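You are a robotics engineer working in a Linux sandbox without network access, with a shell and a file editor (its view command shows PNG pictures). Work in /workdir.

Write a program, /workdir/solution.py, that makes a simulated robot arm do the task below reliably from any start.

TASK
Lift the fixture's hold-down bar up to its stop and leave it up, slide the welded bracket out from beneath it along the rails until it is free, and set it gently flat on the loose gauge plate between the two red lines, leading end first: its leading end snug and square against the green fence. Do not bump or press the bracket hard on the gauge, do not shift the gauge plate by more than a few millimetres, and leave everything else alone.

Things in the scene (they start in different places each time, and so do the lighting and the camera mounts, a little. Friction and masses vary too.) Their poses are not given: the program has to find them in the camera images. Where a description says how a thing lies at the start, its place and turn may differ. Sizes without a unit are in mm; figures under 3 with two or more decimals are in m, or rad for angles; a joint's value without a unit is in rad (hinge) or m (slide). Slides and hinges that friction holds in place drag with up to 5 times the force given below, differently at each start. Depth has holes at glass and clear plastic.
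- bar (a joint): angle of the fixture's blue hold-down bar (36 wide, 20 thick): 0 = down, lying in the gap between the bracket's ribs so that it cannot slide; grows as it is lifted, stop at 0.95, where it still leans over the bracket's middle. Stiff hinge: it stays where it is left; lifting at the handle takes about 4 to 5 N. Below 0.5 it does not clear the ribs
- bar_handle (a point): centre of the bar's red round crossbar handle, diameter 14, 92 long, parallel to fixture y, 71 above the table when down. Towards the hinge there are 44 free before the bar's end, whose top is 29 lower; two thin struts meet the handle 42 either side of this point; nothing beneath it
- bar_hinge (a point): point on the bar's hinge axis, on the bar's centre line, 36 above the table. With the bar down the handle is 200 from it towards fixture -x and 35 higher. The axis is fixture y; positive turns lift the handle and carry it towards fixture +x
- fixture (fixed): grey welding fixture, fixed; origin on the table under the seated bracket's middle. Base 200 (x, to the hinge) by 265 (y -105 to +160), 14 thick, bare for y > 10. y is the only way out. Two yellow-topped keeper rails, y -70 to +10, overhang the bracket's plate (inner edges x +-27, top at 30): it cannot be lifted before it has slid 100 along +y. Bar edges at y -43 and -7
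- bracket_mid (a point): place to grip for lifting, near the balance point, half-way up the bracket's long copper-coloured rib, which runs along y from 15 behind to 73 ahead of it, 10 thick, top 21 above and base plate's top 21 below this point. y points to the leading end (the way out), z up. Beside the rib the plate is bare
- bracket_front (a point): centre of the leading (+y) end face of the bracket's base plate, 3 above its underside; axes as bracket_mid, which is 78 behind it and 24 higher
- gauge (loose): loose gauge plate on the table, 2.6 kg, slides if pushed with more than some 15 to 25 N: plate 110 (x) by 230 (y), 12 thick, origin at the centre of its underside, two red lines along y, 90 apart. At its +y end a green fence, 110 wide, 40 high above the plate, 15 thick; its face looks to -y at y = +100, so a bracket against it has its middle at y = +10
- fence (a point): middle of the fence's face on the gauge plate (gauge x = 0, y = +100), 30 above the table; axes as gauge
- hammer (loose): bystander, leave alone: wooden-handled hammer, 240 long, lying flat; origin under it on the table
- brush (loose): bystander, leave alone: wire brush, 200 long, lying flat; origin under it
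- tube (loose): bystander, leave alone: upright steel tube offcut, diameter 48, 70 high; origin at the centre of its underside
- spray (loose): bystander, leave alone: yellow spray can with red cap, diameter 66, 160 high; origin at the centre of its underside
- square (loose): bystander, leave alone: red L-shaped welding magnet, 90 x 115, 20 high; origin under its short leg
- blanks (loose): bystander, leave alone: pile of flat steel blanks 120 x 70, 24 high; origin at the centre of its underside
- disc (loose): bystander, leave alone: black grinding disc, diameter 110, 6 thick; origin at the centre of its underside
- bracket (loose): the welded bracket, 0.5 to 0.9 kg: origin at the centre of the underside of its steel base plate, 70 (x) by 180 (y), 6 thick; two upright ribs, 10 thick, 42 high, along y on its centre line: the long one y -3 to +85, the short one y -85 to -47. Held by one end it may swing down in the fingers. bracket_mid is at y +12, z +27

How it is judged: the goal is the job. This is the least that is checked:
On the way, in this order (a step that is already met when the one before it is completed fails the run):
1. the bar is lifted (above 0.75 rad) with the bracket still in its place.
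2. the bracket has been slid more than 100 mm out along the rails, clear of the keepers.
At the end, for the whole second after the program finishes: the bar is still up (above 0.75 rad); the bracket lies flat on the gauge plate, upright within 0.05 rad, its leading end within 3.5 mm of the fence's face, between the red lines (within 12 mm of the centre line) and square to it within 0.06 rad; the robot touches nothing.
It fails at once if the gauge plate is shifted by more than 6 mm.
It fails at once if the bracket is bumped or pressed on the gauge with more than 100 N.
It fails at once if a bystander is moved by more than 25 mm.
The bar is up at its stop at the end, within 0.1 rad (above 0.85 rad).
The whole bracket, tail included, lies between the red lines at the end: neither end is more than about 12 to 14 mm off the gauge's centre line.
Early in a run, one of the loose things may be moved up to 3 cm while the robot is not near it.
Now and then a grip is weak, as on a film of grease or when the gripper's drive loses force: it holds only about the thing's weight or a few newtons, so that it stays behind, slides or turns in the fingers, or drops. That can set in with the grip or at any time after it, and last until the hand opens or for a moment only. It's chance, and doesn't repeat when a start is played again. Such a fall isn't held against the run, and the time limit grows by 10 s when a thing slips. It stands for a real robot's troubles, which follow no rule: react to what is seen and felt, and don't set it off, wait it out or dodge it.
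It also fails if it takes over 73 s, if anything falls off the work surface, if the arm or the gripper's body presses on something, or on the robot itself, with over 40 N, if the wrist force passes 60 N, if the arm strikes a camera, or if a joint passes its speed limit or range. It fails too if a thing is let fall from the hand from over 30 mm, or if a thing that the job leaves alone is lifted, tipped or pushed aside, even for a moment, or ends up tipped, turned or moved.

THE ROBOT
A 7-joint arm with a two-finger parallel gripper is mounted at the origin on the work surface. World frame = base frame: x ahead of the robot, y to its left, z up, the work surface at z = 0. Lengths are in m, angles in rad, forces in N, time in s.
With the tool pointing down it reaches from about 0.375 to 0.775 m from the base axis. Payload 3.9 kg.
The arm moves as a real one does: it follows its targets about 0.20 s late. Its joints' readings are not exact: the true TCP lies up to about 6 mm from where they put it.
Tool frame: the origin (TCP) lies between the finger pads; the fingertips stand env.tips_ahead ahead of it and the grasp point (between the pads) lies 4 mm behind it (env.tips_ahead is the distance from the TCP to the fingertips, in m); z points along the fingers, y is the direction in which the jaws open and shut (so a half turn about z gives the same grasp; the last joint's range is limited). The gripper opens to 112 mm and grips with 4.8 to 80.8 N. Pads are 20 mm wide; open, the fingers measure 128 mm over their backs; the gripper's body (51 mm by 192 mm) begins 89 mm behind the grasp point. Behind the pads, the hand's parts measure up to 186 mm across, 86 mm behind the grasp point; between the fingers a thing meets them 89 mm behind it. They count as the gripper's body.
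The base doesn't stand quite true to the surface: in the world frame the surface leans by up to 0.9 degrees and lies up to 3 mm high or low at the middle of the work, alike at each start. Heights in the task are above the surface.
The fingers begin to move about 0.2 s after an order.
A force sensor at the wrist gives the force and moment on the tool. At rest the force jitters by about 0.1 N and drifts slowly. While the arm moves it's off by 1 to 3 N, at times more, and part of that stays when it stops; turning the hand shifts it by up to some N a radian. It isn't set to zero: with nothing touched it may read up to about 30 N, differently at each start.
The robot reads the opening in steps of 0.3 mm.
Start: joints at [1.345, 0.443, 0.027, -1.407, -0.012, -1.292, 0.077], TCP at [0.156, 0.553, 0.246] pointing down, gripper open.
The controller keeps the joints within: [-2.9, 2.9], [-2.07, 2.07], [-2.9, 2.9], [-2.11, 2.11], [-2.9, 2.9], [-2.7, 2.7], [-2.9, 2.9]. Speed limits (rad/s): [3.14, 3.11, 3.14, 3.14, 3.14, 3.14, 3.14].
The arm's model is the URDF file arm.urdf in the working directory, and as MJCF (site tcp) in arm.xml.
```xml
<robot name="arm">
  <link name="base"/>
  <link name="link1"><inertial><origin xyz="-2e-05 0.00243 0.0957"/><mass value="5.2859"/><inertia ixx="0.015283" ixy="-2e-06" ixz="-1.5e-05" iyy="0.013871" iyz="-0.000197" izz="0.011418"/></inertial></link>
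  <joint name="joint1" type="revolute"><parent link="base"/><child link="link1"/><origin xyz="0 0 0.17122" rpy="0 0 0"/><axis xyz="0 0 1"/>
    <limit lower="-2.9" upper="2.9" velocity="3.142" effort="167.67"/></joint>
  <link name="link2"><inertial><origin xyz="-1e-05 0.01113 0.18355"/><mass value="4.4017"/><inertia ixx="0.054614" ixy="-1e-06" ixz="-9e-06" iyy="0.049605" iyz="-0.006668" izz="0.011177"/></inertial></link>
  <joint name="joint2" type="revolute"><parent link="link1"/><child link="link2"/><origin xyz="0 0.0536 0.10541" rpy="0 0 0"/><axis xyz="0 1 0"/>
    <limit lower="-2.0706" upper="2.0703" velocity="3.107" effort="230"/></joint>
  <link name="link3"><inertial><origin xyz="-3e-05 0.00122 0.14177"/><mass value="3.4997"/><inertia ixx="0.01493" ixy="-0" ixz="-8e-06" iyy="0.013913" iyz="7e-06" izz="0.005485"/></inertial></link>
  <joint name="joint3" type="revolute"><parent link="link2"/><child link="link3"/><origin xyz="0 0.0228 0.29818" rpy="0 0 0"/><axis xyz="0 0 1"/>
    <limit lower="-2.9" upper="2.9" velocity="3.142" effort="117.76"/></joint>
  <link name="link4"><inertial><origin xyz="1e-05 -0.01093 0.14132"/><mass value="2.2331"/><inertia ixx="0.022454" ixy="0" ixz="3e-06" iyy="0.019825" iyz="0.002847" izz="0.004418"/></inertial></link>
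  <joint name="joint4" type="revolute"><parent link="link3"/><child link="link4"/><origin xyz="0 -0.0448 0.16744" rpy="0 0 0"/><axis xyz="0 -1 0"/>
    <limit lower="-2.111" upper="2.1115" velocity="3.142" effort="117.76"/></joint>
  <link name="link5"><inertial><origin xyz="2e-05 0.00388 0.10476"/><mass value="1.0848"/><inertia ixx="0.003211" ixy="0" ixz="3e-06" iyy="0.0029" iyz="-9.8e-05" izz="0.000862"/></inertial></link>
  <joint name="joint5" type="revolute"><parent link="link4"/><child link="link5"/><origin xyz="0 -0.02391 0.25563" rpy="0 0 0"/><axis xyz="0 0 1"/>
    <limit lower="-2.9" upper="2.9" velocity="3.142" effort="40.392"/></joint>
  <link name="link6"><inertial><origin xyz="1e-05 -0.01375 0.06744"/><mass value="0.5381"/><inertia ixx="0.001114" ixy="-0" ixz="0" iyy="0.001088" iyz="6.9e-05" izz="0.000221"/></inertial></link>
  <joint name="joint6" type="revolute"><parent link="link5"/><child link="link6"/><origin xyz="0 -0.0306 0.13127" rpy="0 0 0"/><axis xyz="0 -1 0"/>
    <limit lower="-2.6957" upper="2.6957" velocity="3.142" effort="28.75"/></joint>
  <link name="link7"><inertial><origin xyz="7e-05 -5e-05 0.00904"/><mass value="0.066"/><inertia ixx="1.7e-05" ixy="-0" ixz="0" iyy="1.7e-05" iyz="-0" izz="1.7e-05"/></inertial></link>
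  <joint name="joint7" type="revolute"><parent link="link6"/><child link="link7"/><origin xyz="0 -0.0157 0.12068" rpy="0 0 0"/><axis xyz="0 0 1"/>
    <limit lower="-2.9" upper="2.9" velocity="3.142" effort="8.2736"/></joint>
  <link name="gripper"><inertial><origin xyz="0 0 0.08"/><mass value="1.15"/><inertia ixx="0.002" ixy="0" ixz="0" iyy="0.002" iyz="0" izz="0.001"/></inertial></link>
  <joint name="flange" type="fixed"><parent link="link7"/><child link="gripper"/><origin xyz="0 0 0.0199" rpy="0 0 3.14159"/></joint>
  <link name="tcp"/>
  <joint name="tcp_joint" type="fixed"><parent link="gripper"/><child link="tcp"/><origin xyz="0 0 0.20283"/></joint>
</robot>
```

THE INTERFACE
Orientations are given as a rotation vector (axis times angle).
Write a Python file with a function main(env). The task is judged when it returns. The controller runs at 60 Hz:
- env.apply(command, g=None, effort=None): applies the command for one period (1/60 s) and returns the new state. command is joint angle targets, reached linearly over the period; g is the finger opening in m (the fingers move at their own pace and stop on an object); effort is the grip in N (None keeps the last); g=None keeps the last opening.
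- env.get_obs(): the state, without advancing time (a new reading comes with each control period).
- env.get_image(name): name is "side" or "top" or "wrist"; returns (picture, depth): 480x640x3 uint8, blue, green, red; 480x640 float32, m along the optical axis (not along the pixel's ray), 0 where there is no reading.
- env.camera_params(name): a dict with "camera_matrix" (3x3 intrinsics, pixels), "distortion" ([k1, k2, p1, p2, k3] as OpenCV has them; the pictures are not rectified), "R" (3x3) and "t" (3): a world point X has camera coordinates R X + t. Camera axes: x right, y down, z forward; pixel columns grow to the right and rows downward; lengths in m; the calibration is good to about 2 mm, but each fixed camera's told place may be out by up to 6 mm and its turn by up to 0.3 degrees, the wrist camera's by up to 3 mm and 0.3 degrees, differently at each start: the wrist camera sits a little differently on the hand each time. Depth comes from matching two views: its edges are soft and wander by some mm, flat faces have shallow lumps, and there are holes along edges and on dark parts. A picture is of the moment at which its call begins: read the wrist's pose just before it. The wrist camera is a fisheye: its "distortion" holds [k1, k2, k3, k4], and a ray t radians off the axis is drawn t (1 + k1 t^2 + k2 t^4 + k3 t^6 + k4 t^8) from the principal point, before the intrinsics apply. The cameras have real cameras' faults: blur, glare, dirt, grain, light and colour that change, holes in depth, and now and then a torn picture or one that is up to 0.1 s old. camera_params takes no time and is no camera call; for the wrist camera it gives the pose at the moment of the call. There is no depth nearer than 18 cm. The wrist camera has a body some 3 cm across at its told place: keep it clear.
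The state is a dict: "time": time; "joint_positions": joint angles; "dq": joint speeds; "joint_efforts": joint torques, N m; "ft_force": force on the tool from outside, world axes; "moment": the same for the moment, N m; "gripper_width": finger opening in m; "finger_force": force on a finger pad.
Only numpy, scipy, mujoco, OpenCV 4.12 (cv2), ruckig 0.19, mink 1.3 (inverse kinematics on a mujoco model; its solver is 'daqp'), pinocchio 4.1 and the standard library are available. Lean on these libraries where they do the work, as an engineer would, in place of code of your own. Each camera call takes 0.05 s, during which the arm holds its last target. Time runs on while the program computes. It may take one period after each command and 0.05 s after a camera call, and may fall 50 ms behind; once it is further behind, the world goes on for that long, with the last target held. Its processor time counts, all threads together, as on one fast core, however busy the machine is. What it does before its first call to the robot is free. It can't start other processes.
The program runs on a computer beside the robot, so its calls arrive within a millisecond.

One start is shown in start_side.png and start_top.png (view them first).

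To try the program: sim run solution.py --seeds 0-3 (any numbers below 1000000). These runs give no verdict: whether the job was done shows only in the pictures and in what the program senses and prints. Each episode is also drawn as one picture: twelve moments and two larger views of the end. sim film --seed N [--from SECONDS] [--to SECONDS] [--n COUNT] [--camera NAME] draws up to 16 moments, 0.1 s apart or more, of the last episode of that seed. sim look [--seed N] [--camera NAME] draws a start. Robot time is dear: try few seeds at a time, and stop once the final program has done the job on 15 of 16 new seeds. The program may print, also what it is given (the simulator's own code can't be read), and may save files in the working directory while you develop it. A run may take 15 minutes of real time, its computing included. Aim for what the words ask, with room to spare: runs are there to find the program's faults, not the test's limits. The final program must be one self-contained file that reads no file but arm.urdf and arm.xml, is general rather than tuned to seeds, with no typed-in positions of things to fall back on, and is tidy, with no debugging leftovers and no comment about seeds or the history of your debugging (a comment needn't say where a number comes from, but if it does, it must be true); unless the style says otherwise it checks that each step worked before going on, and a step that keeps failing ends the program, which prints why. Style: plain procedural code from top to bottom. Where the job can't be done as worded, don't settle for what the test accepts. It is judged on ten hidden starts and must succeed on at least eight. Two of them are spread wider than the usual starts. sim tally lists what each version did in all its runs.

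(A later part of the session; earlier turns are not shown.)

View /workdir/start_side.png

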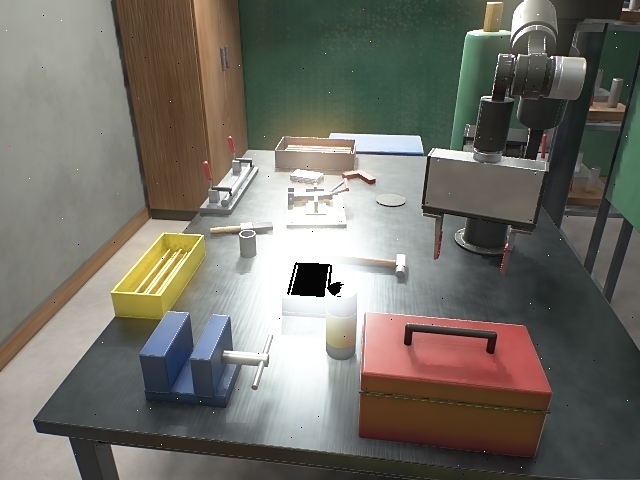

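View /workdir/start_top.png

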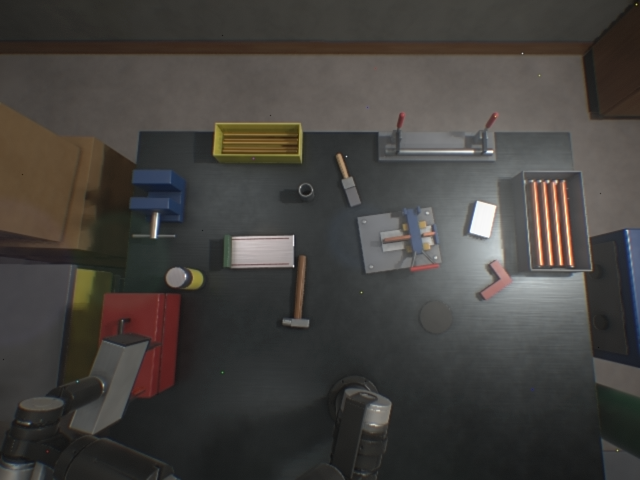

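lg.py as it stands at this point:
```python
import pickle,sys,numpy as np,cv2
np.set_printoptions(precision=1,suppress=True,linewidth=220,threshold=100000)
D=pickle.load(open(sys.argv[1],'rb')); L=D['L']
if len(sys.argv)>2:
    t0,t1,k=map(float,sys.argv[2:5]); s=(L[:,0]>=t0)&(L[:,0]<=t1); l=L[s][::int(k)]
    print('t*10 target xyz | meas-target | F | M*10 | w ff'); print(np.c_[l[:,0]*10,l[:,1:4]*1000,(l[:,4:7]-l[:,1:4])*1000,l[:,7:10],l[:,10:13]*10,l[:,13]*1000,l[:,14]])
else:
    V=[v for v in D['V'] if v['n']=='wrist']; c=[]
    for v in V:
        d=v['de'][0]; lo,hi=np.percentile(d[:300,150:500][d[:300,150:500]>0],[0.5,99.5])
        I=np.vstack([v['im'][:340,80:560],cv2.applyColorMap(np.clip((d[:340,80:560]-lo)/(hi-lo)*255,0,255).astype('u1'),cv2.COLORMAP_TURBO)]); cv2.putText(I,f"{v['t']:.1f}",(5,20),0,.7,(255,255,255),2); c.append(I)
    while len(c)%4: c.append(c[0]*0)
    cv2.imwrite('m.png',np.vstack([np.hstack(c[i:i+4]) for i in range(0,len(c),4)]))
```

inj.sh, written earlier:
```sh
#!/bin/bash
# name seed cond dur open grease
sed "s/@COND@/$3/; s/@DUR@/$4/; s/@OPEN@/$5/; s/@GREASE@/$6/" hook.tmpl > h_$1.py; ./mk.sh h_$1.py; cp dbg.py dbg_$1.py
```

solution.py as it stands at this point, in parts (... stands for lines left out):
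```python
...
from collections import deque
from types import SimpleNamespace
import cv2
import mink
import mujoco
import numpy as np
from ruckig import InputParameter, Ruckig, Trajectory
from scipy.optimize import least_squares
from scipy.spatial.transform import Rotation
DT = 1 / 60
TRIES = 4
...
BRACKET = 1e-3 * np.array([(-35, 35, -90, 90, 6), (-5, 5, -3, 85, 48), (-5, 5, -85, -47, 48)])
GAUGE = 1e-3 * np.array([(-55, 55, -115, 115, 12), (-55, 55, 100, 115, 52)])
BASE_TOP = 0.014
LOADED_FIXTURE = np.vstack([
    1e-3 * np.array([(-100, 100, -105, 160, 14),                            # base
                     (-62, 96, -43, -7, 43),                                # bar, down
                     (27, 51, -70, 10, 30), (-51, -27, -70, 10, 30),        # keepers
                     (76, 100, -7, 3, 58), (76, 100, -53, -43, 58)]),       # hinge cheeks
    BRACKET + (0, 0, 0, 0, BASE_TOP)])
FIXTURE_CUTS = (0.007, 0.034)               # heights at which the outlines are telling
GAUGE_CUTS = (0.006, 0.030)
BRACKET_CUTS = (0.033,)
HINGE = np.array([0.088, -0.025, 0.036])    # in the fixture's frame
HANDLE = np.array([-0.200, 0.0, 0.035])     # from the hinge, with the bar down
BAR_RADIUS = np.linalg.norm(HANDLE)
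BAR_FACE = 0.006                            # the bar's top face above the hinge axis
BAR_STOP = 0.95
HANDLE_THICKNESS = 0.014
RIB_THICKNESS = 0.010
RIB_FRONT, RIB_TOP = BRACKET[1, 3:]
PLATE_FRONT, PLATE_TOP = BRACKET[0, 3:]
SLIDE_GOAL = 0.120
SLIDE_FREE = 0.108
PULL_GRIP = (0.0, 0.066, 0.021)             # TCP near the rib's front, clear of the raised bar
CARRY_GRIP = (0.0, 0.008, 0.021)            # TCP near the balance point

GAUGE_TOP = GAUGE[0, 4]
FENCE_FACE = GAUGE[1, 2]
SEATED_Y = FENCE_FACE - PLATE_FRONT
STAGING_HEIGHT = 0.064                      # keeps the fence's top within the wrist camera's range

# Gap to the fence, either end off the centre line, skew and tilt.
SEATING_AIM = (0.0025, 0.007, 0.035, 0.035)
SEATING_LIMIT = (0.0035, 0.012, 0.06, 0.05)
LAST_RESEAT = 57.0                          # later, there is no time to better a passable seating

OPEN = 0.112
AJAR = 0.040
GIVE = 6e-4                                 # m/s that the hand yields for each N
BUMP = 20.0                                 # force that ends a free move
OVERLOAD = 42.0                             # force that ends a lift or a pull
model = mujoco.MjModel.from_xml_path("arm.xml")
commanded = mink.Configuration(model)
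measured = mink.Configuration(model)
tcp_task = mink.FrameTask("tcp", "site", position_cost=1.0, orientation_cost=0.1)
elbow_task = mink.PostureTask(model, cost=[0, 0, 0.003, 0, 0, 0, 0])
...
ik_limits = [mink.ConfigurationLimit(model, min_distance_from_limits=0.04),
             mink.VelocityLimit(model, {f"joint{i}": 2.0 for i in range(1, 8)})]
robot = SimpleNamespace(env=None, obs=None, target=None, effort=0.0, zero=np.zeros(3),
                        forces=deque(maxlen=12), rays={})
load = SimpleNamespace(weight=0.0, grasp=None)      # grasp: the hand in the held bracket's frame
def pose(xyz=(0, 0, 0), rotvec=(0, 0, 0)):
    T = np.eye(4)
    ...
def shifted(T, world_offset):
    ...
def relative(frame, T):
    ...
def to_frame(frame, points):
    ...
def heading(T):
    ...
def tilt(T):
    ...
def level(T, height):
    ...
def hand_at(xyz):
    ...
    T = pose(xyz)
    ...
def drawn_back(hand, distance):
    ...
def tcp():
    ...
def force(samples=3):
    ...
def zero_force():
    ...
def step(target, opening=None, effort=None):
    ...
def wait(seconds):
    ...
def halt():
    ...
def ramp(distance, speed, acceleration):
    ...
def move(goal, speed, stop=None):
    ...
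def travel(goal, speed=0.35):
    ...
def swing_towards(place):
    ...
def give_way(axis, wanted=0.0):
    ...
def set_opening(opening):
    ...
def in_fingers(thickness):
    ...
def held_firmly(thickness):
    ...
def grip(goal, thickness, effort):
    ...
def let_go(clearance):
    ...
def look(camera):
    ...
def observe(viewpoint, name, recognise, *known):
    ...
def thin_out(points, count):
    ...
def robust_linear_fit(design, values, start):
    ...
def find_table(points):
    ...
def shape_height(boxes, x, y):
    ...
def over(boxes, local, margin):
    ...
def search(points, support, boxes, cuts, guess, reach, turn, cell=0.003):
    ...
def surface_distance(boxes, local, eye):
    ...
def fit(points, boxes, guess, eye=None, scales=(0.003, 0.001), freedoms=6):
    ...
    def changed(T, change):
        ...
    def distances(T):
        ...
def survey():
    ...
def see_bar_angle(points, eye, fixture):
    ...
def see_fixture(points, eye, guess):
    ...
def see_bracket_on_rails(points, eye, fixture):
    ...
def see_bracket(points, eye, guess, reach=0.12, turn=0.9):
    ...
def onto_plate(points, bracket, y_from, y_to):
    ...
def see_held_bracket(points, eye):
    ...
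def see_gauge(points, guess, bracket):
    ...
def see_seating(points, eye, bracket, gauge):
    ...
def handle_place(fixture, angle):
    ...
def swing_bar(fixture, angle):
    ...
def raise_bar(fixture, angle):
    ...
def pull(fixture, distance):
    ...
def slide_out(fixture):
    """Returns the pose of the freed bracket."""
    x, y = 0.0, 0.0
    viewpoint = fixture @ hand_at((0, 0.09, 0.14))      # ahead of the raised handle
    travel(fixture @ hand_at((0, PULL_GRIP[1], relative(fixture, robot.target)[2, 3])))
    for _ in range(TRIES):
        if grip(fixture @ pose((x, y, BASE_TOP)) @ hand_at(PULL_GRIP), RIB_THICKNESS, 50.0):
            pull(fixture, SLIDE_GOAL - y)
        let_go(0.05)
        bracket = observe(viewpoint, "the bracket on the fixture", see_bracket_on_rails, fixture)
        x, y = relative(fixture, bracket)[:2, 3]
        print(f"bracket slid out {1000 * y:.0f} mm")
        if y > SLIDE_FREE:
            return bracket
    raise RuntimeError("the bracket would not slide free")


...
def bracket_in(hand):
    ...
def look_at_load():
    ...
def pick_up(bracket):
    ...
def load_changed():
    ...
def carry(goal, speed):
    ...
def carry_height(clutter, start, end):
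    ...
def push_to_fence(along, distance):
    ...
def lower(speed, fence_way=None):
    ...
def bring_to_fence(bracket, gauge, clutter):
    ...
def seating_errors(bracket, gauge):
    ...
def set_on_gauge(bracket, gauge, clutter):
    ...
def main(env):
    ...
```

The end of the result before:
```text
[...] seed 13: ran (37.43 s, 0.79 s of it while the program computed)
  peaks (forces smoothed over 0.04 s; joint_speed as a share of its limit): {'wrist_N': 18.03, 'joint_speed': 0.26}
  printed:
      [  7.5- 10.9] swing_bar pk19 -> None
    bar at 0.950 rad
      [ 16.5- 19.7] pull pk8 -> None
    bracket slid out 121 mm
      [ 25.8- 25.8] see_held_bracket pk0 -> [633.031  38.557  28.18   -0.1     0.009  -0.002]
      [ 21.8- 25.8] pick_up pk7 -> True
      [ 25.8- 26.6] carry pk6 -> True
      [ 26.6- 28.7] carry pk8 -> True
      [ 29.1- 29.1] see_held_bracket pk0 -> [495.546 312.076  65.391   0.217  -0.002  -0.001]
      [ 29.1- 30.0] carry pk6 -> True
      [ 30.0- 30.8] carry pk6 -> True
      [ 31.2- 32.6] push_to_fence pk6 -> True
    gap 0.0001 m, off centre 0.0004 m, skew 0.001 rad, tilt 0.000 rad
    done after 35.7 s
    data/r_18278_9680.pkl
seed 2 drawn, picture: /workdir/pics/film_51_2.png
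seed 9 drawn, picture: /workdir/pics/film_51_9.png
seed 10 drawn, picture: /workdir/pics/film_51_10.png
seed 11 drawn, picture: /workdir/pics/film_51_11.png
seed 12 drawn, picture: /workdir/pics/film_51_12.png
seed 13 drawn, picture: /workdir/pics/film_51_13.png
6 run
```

```bash
cd /workdir; sed -i '/^def holding/d' hook.tmpl
export SHOW="pick_up carry push_to_fence see_held_bracket see_bracket lower"
./inj.sh e 2 "'carry' in _stack and tcp()[1,3]>0.0" 0.045 0.012 True
./inj.sh f 1 "'carry' in _stack and tcp()[1,3]>0.15" 0.3 0.014 True
./inj.sh g 9 "'carry' in _stack and tcp()[1,3]>0.325" 0.3 0.014 True
./inj.sh h 11 "'push_to_fence' in _stack" 99 0.0 True
(sim run dbg_e.py --seeds 2; sim run dbg_f.py --seeds 1; sim run dbg_g.py --seeds 9; sim run dbg_h.py --seeds 11) | grep -v "^bar\|^bracket slid"
```

```text
seed 2: ran (40.32 s, 0.8 s of it while the program computed)
  peaks (forces smoothed over 0.04 s; joint_speed as a share of its limit): {'wrist_N': 20.02, 'joint_speed': 0.26}
  printed:
    bar at 0.952 rad
    bracket slid out 121 mm
      [ 26.5- 26.5] see_held_bracket pk0 -> [ 487.048 -173.292   28.602   -0.161    0.009   -0.001]
      [ 22.5- 26.5] pick_up pk10 -> True
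      [ 26.5- 27.1] carry pk10 -> True
      INJECT 28.4083 [0.498 0.003 0.067]
      [ 28.9- 28.9] see_held_bracket pk0 -> [497.615   1.123  15.278  -0.163   0.002  -0.013]
      [ 27.1- 31.5] carry pk38 -> True
      [ 31.9- 31.9] see_held_bracket pk0 -> [519.533 231.921  64.125  -0.166  -0.      0.   ]
      [ 31.9- 32.8] carry pk10 -> True
      [ 32.8- 33.6] carry pk10 -> True
      [ 34.0- 35.5] push_to_fence pk9 -> True
      [ 35.5- 36.8] lower pk9 -> None
      [ 38.6- 38.6] see_bracket pk0 -> [519.165 276.931   8.121  -0.176   0.012   0.004]
    gap 0.0003 m, off centre 0.0010 m, skew 0.005 rad, tilt 0.001 rad
    done after 38.6 s
    data/r_18340_15725.pkl
seed 2 drawn, picture: /workdir/pics/film_52_2.png
1 run
seed 1: ran (46.73 s, 1.08 s of it while the program computed)
  peaks (forces smoothed over 0.04 s; joint_speed as a share of its limit): {'wrist_N': 16.76, 'joint_speed': 0.27}
  printed:
    bar at 0.948 rad
    bracket slid out 119 mm
      [ 26.4- 26.4] see_held_bracket pk0 -> [557.889 -66.897  28.601  -0.091   0.013  -0.   ]
      [ 22.4- 26.4] pick_up pk14 -> True
      [ 26.4- 27.1] carry pk9 -> True
      INJECT 28.6833 [0.507 0.151 0.078]
      [ 27.1- 29.1] carry pk12 -> False
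    the bracket slipped on the way
      [ 29.1- 29.3] lower pk0 -> None
      [ 31.3- 31.3] see_bracket pk0 -> [506.749 158.378   5.033  -0.133   0.18   -0.034]
      [ 35.7- 35.7] see_held_bracket pk0 -> [504.06  154.276  21.899  -0.134   0.18   -0.04 ]
      [ 31.3- 35.7] pick_up pk11 -> True
      [ 35.7- 36.7] carry pk9 -> True
      [ 36.7- 38.0] carry pk9 -> True
      [ 38.4- 38.4] see_held_bracket pk0 -> [455.956 319.582  64.134  -0.165  -0.001   0.001]
      [ 38.4- 39.3] carry pk8 -> True
      [ 39.3- 40.1] carry pk9 -> True
      [ 40.5- 41.9] push_to_fence pk8 -> True
      [ 41.9- 43.1] lower pk9 -> None
      [ 45.0- 45.0] see_bracket pk0 -> [462.845 357.119   9.5    -0.185   0.016   0.006]
    gap -0.0003 m, off centre 0.0006 m, skew 0.001 rad, tilt 0.001 rad
    done after 45.0 s
    data/r_18388_17243.pkl
seed 1 drawn, picture: /workdir/pics/film_53_1.png
1 run
seed 9: ran (52.08 s, 1.17 s of it while the program computed)
  peaks (forces smoothed over 0.04 s; joint_speed as a share of its limit): {'wrist_N': 17.17, 'joint_speed': 0.31}
  printed:
    bar at 0.944 rad
    bracket slid out -1 mm
    bracket slid out 121 mm
      [ 31.1- 31.1] see_held_bracket pk0 -> [509.874 -35.738  30.015   0.114   0.012  -0.004]
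      [ 27.0- 31.1] pick_up pk6 -> True
      [ 31.1- 31.6] carry pk6 -> True
      [ 31.6- 33.9] carry pk7 -> True
      [ 34.3- 34.3] see_held_bracket pk0 -> [467.145 311.329  64.163  -0.07   -0.      0.001]
      INJECT 34.9 [0.465 0.326 0.083]
      [ 34.3- 35.4] carry pk8 -> False
    the bracket slipped over the gauge
      [ 35.4- 35.5] lower pk0 -> None
      [ 37.5- 37.5] see_bracket pk0 -> [459.697 317.719  10.944  -0.059   0.014   0.002]
      [ 42.0- 42.0] see_held_bracket pk0 -> [460.182 312.36   26.366  -0.059   0.014   0.003]
      [ 37.5- 42.0] pick_up pk7 -> True
      [ 42.0- 42.7] carry pk6 -> True
      [ 42.7- 43.1] carry pk7 -> True
      [ 43.5- 43.5] see_held_bracket pk0 -> [450.982 309.264  63.961  -0.07   -0.      0.   ]
      [ 43.5- 44.5] carry pk6 -> True
      [ 44.5- 45.3] carry pk6 -> True
      [ 45.7- 47.2] push_to_fence pk6 -> True
      [ 47.2- 48.4] lower pk10 -> None
      [ 50.4- 50.4] see_bracket pk0 -> [457.97  362.424  10.658  -0.064   0.012   0.003]
    gap -0.0007 m, off centre 0.0017 m, skew 0.002 rad, tilt 0.002 rad
    done after 50.4 s
    data/r_18440_19337.pkl
seed 9 drawn, picture: /workdir/pics/film_54_9.png
1 run
seed 11: ran (49.6 s, 1.28 s of it while the program computed)
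  peaks (forces smoothed over 0.04 s; joint_speed as a share of its limit): {'wrist_N': 18.25, 'joint_speed': 0.25}
  printed:
    bar at 0.949 rad
    bracket slid out 120 mm
      [ 26.4- 26.4] see_held_bracket pk0 -> [ 535.028 -147.511   27.732   -0.188    0.008   -0.   ]
      [ 22.4- 26.4] pick_up pk10 -> True
      [ 26.4- 27.1] carry pk10 -> True
      [ 27.1- 30.0] carry pk11 -> True
      [ 30.4- 30.4] see_held_bracket pk0 -> [450.664 297.11   64.046   0.314  -0.     -0.   ]
      [ 30.4- 31.4] carry pk9 -> True
      [ 31.4- 32.1] carry pk9 -> True
      INJECT 32.55 [0.436 0.339 0.033]
      [ 32.5- 32.6] push_to_fence pk8 -> False
    the fence was not felt
      [ 32.6- 33.0] lower pk10 -> None
      [ 35.1- 35.1] see_bracket pk0 -> [437.467 333.059   7.943   0.306   0.011   0.005]
      [ 39.6- 39.6] see_held_bracket pk0 -> [440.135 327.568  24.007   0.306   0.012   0.005]
      [ 35.1- 39.6] pick_up pk10 -> True
      [ 39.6- 40.3] carry pk10 -> True
      [ 40.3- 40.9] carry pk10 -> True
      [ 41.3- 41.3] see_held_bracket pk0 -> [451.81  288.846  63.94    0.301  -0.      0.001]
      [ 41.3- 42.3] carry pk10 -> True
      [ 42.3- 43.1] carry pk9 -> True
      [ 43.5- 44.8] push_to_fence pk9 -> True
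      [ 44.8- 45.9] lower pk10 -> None
      [ 47.9- 47.9] see_bracket pk0 -> [436.878 339.066   8.171   0.301   0.01    0.005]
    gap 0.0002 m, off centre 0.0012 m, skew 0.001 rad, tilt 0.001 rad
    done after 47.9 s
    data/r_18492_21518.pkl
seed 11 drawn, picture: /workdir/pics/film_55_11.png
1 run
```

```bash
cd /workdir; python3 lg.py data/r_18440_19337.pkl 16 17.5 6; sim film --seed 1 --from 28 --to 37 --n 12 --camera wrist
```

View /workdir/pics/film_53_1.png

```text
t*10 target xyz | meas-target | F | M*10 | w ff
[[160.  514.7 -86.   37.2   0.2  -0.    0.4  -0.    0.2   0.1   1.3  -1.1  -0.4  39.9   0. ]
 [161.  514.7 -86.   37.2   0.2   0.    0.2  -0.1   0.2  -0.2   1.2  -1.1  -0.4  39.9   0. ]
 [162.  514.6 -86.   37.2   0.1   0.    0.1  -0.3  -0.1  -0.1   1.3  -1.1  -0.4  35.6   0. ]
 [163.  514.6 -86.   37.2   0.1   0.    0.1  -0.2   0.2  -0.2   1.2  -1.1  -0.5  24.5   0. ]
 [164.  514.6 -86.   37.2  -0.1   0.    0.   -1.9   0.    0.2   1.    1.3  -0.4  12.    0.2]
 [165.  514.6 -86.   37.2   0.    0.   -0.   -0.1  -0.3   0.7   0.4  -0.4  -0.6  10.   21.4]
 [166.  514.6 -86.   37.2   0.    0.   -0.    0.   -0.2   0.7   0.6  -0.5  -0.5   9.7  38.5]
 [167.  514.6 -86.   37.2   0.    0.   -0.    0.1  -0.3   0.4   0.5  -0.6  -0.5   9.7  49.9]
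 [168.  514.5 -86.   37.2   0.    0.   -0.   -1.   -0.2   1.3   0.8   1.4  -1.    9.7  37.6]
 [169.  514.5 -86.   37.2   0.1   0.1  -0.   -1.1  -0.2   1.4   0.8   1.6  -1.    9.7  37. ]
 [170.  514.5 -86.   37.2   0.1   0.1  -0.   -1.1  -0.3   1.4   0.8   1.6  -0.9   9.7  36.9]
 [171.  514.5 -86.   37.2   0.1   0.1  -0.   -1.1  -0.1   1.5   0.8   1.6  -1.    9.7  36.9]
 [172.  514.5 -86.   37.2  -0.2   0.1  -0.2  -0.5   0.   -0.2   1.3  -1.   -0.5  15.7   0. ]
 [173.  514.5 -86.   37.2  -0.3   0.1  -0.2  -0.2  -0.3  -0.2   1.2  -1.2  -0.4  27.4   0. ]
 [174.  514.5 -86.   38.2  -0.3   0.1  -1.2  -0.2  -0.   -0.2   1.3  -1.2  -0.4  37.9   0. ]
 [175.  514.6 -86.1  46.5  -0.4   0.2  -9.5  -0.1  -0.2  -0.2   1.4  -1.2  -0.4  39.6   0. ]]
picture: /workdir/pics/part_0_1.png
```

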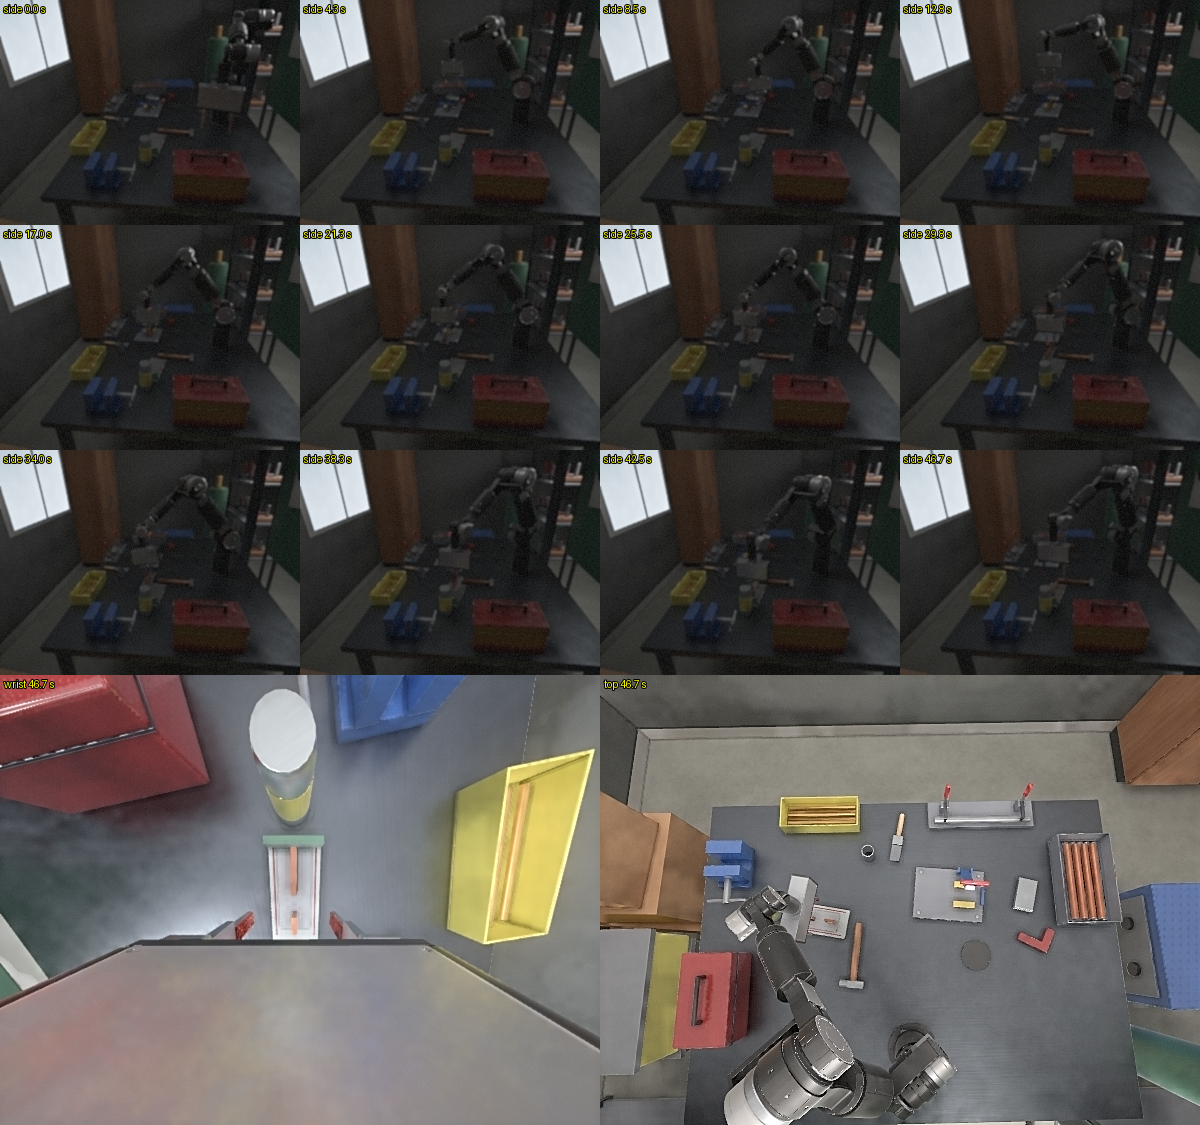

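```bash
cd /workdir; python3 - <<'E'
s=open('solution.py').read()
def R(a,b):
    global s
    assert a in s,a
    s=s.replace(a,b)
R("SEATING_AIM = (0.0025,","SEATING_AIM = (0.002,")
R("""    viewpoint = fixture @ hand_at((0, 0.09, 0.14))      # ahead of the raised handle
""","""    viewpoint = fixture @ hand_at((0, 0.09, 0.14))
    # Pass over the raised handle before coming down; from here on the hand stays ahead of it.
""")
open('solution.py','w').write(s)
E
sim run solution.py --seeds 5000-5007
```

```text
seed 5000: ran (38.55 s, 0.8 s of it while the program computed)
  peaks (forces smoothed over 0.04 s; joint_speed as a share of its limit): {'wrist_N': 16.34, 'joint_speed': 0.25}
  printed:
    bar at 0.944 rad
    bracket slid out 117 mm
    gap -0.0003 m, off centre 0.0006 m, skew 0.002 rad, tilt 0.001 rad
    done after 36.8 s
seed 5001: ran (37.44 s, 0.81 s of it while the program computed)
  peaks (forces smoothed over 0.04 s; joint_speed as a share of its limit): {'wrist_N': 24.55, 'joint_speed': 0.29}
  printed:
    bar at 0.944 rad
    bracket slid out 120 mm
    gap -0.0005 m, off centre 0.0015 m, skew 0.002 rad, tilt 0.002 rad
    done after 35.7 s
seed 5002: ran (36.74 s, 0.81 s of it while the program computed)
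  peaks (forces smoothed over 0.04 s; joint_speed as a share of its limit): {'wrist_N': 16.75, 'joint_speed': 0.24}
  printed:
    bar at 0.953 rad
    bracket slid out 118 mm
    gap 0.0002 m, off centre 0.0003 m, skew 0.002 rad, tilt 0.001 rad
    done after 35.0 s
seed 5003: ran (37.31 s, 0.76 s of it while the program computed)
  peaks (forces smoothed over 0.04 s; joint_speed as a share of its limit): {'wrist_N': 16.65, 'joint_speed': 0.28}
  printed:
    bar at 0.952 rad
    bracket slid out 119 mm
    gap 0.0007 m, off centre 0.0006 m, skew 0.004 rad, tilt 0.001 rad
    done after 35.6 s
seed 5004: ran (37.12 s, 0.82 s of it while the program computed)
  peaks (forces smoothed over 0.04 s; joint_speed as a share of its limit): {'wrist_N': 20.37, 'joint_speed': 0.31}
  printed:
    bar at 0.952 rad
    bracket slid out 118 mm
    gap 0.0002 m, off centre 0.0004 m, skew 0.002 rad, tilt 0.002 rad
    done after 35.4 s
seed 5005: ran (36.98 s, 0.82 s of it while the program computed)
  peaks (forces smoothed over 0.04 s; joint_speed as a share of its limit): {'wrist_N': 19.21, 'joint_speed': 0.29}
  printed:
    bar at 0.946 rad
    bracket slid out 118 mm
    gap 0.0002 m, off centre 0.0011 m, skew 0.005 rad, tilt 0.001 rad
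    done after 35.2 s
seed 5006: ran (36.97 s, 0.77 s of it while the program computed)
  peaks (forces smoothed over 0.04 s; joint_speed as a share of its limit): {'wrist_N': 16.93, 'joint_speed': 0.26}
  printed:
    bar at 0.951 rad
    bracket slid out 118 mm
    gap 0.0001 m, off centre 0.0004 m, skew 0.004 rad, tilt 0.001 rad
    done after 35.2 s
seed 5007: ran (37.4 s, 0.78 s of it while the program computed)
  peaks (forces smoothed over 0.04 s; joint_speed as a share of its limit): {'wrist_N': 16.59, 'joint_speed': 0.28}
  printed:
    bar at 0.952 rad
    bracket slid out 118 mm
    gap -0.0001 m, off centre 0.0010 m, skew 0.002 rad, tilt 0.003 rad
    done after 35.7 s
seed 5000 drawn, picture: /workdir/pics/film_63_5000.png
seed 5001 drawn, picture: /workdir/pics/film_63_5001.png
seed 5002 drawn, picture: /workdir/pics/film_63_5002.png
seed 5003 drawn, picture: /workdir/pics/film_63_5003.png
seed 5004 drawn, picture: /workdir/pics/film_63_5004.png
seed 5005 drawn, picture: /workdir/pics/film_63_5005.png
seed 5006 drawn, picture: /workdir/pics/film_63_5006.png
seed 5007 drawn, picture: /workdir/pics/film_63_5007.png
8 run
```

```bash
cd /workdir; sim run solution.py --seeds 5008-5015 | grep -v drawn; for s in $(seq 5000 5015); do sim film --seed $s --from 0 --to 0.1 --n 1 --camera top; done | tail -2; ls pics | grep -c 50; python3 -c "
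import cv2,glob
for f in sorted(glob.glob('pics/part*5015*')): print(f,cv2.imread(f).shape)"
```

```text
seed 5008: ran (37.85 s, 0.72 s of it while the program computed)
  peaks (forces smoothed over 0.04 s; joint_speed as a share of its limit): {'wrist_N': 18.74, 'joint_speed': 0.3}
  printed:
    bar at 0.955 rad
    bracket slid out 118 mm
    gap 0.0003 m, off centre 0.0012 m, skew 0.006 rad, tilt 0.002 rad
    done after 36.1 s
seed 5009: ran (39.13 s, 0.79 s of it while the program computed)
  peaks (forces smoothed over 0.04 s; joint_speed as a share of its limit): {'wrist_N': 18.95, 'joint_speed': 0.27}
  printed:
    bar at 0.947 rad
    bracket slid out 117 mm
    gap -0.0001 m, off centre 0.0001 m, skew 0.000 rad, tilt 0.000 rad
    done after 37.4 s
seed 5010: ran (37.65 s, 0.78 s of it while the program computed)
  peaks (forces smoothed over 0.04 s; joint_speed as a share of its limit): {'wrist_N': 16.4, 'joint_speed': 0.24}
  printed:
    bar at 0.943 rad
    bracket slid out 120 mm
    gap -0.0007 m, off centre 0.0014 m, skew 0.000 rad, tilt 0.002 rad
    done after 35.9 s
seed 5011: ran (38.81 s, 0.79 s of it while the program computed)
  peaks (forces smoothed over 0.04 s; joint_speed as a share of its limit): {'wrist_N': 20.58, 'joint_speed': 0.26}
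  printed:
    bar at 0.946 rad
    bracket slid out 118 mm
    gap 0.0001 m, off centre 0.0004 m, skew 0.004 rad, tilt 0.002 rad
    done after 37.1 s
seed 5012: ran (48.13 s, 1.07 s of it while the program computed)
  peaks (forces smoothed over 0.04 s; joint_speed as a share of its limit): {'wrist_N': 21.26, 'joint_speed': 0.27}
  printed:
    bar at 0.947 rad
    bracket slid out 0 mm
    bracket slid out 121 mm
    the bracket did not come up squarely with the hand
    gap 0.0005 m, off centre 0.0016 m, skew 0.002 rad, tilt 0.001 rad
    done after 46.4 s
seed 5013: ran (37.08 s, 0.8 s of it while the program computed)
  peaks (forces smoothed over 0.04 s; joint_speed as a share of its limit): {'wrist_N': 17.74, 'joint_speed': 0.27}
  printed:
    bar at 0.948 rad
    bracket slid out 117 mm
    gap -0.0002 m, off centre 0.0005 m, skew 0.004 rad, tilt 0.000 rad
    done after 35.4 s
seed 5014: ran (42.88 s, 0.91 s of it while the program computed)
  peaks (forces smoothed over 0.04 s; joint_speed as a share of its limit): {'wrist_N': 16.3, 'joint_speed': 0.27}
  printed:
    bar at 0.943 rad
    bracket slid out 118 mm
    the bracket did not come up squarely with the hand
    gap -0.0001 m, off centre 0.0003 m, skew 0.002 rad, tilt 0.002 rad
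    done after 41.2 s
seed 5015: ran (38.24 s, 0.84 s of it while the program computed)
  peaks (forces smoothed over 0.04 s; joint_speed as a share of its limit): {'wrist_N': 18.41, 'joint_speed': 0.26}
  printed:
    bar at 0.948 rad
    bracket slid out 121 mm
    gap -0.0008 m, off centre 0.0007 m, skew 0.006 rad, tilt 0.001 rad
    done after 36.5 s
8 run
picture: /workdir/pics/part_15_5014.png
picture: /workdir/pics/part_16_5015.png
32
pics/part_16_5015.png (450, 1200, 3)
```

```bash
cd /workdir; python3 - <<'E'
import cv2,glob,numpy as np,os
W=[];T=[]
for s in range(5000,5016):
    F=cv2.imread(glob.glob(f'pics/film_*_{s}.png')[0]); w=F[675:,:600][130:290,215:375]; w=cv2.resize(w,None,fx=2,fy=2,interpolation=cv2.INTER_CUBIC); cv2.putText(w,str(s),(4,20),0,.6,(0,255,255),2); W.append(w)
    e=F[675:,600:]; p=cv2.imread(glob.glob(f'pics/part_*_{s}.png')[0]); 
    if s==5000: print(e.shape,p.shape); cv2.imwrite('p.png',p)
    b=p[:,:600]; g=lambda i:(lambda x:np.clip((x-x.mean())/x.std()*45+110,0,255).astype('u1'))(cv2.cvtColor(i[110:350,130:500],cv2.COLOR_BGR2GRAY).astype('f4'))
    t=cv2.resize(np.dstack([g(e),g(e),g(b)]),None,fx=1.35,fy=1.35); cv2.putText(t,str(s),(4,20),0,.6,(0,255,255),2); T.append(t)
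M=lambda A:np.vstack([np.hstack(A[i:i+4]) for i in range(0,16,4)])
cv2.imwrite('m0.png',M(W)); cv2.imwrite('m1.png',M(T))
E
```

View /workdir/m0.png

View /workdir/m1.png

```text
(450, 600, 3) (450, 1200, 3)
```

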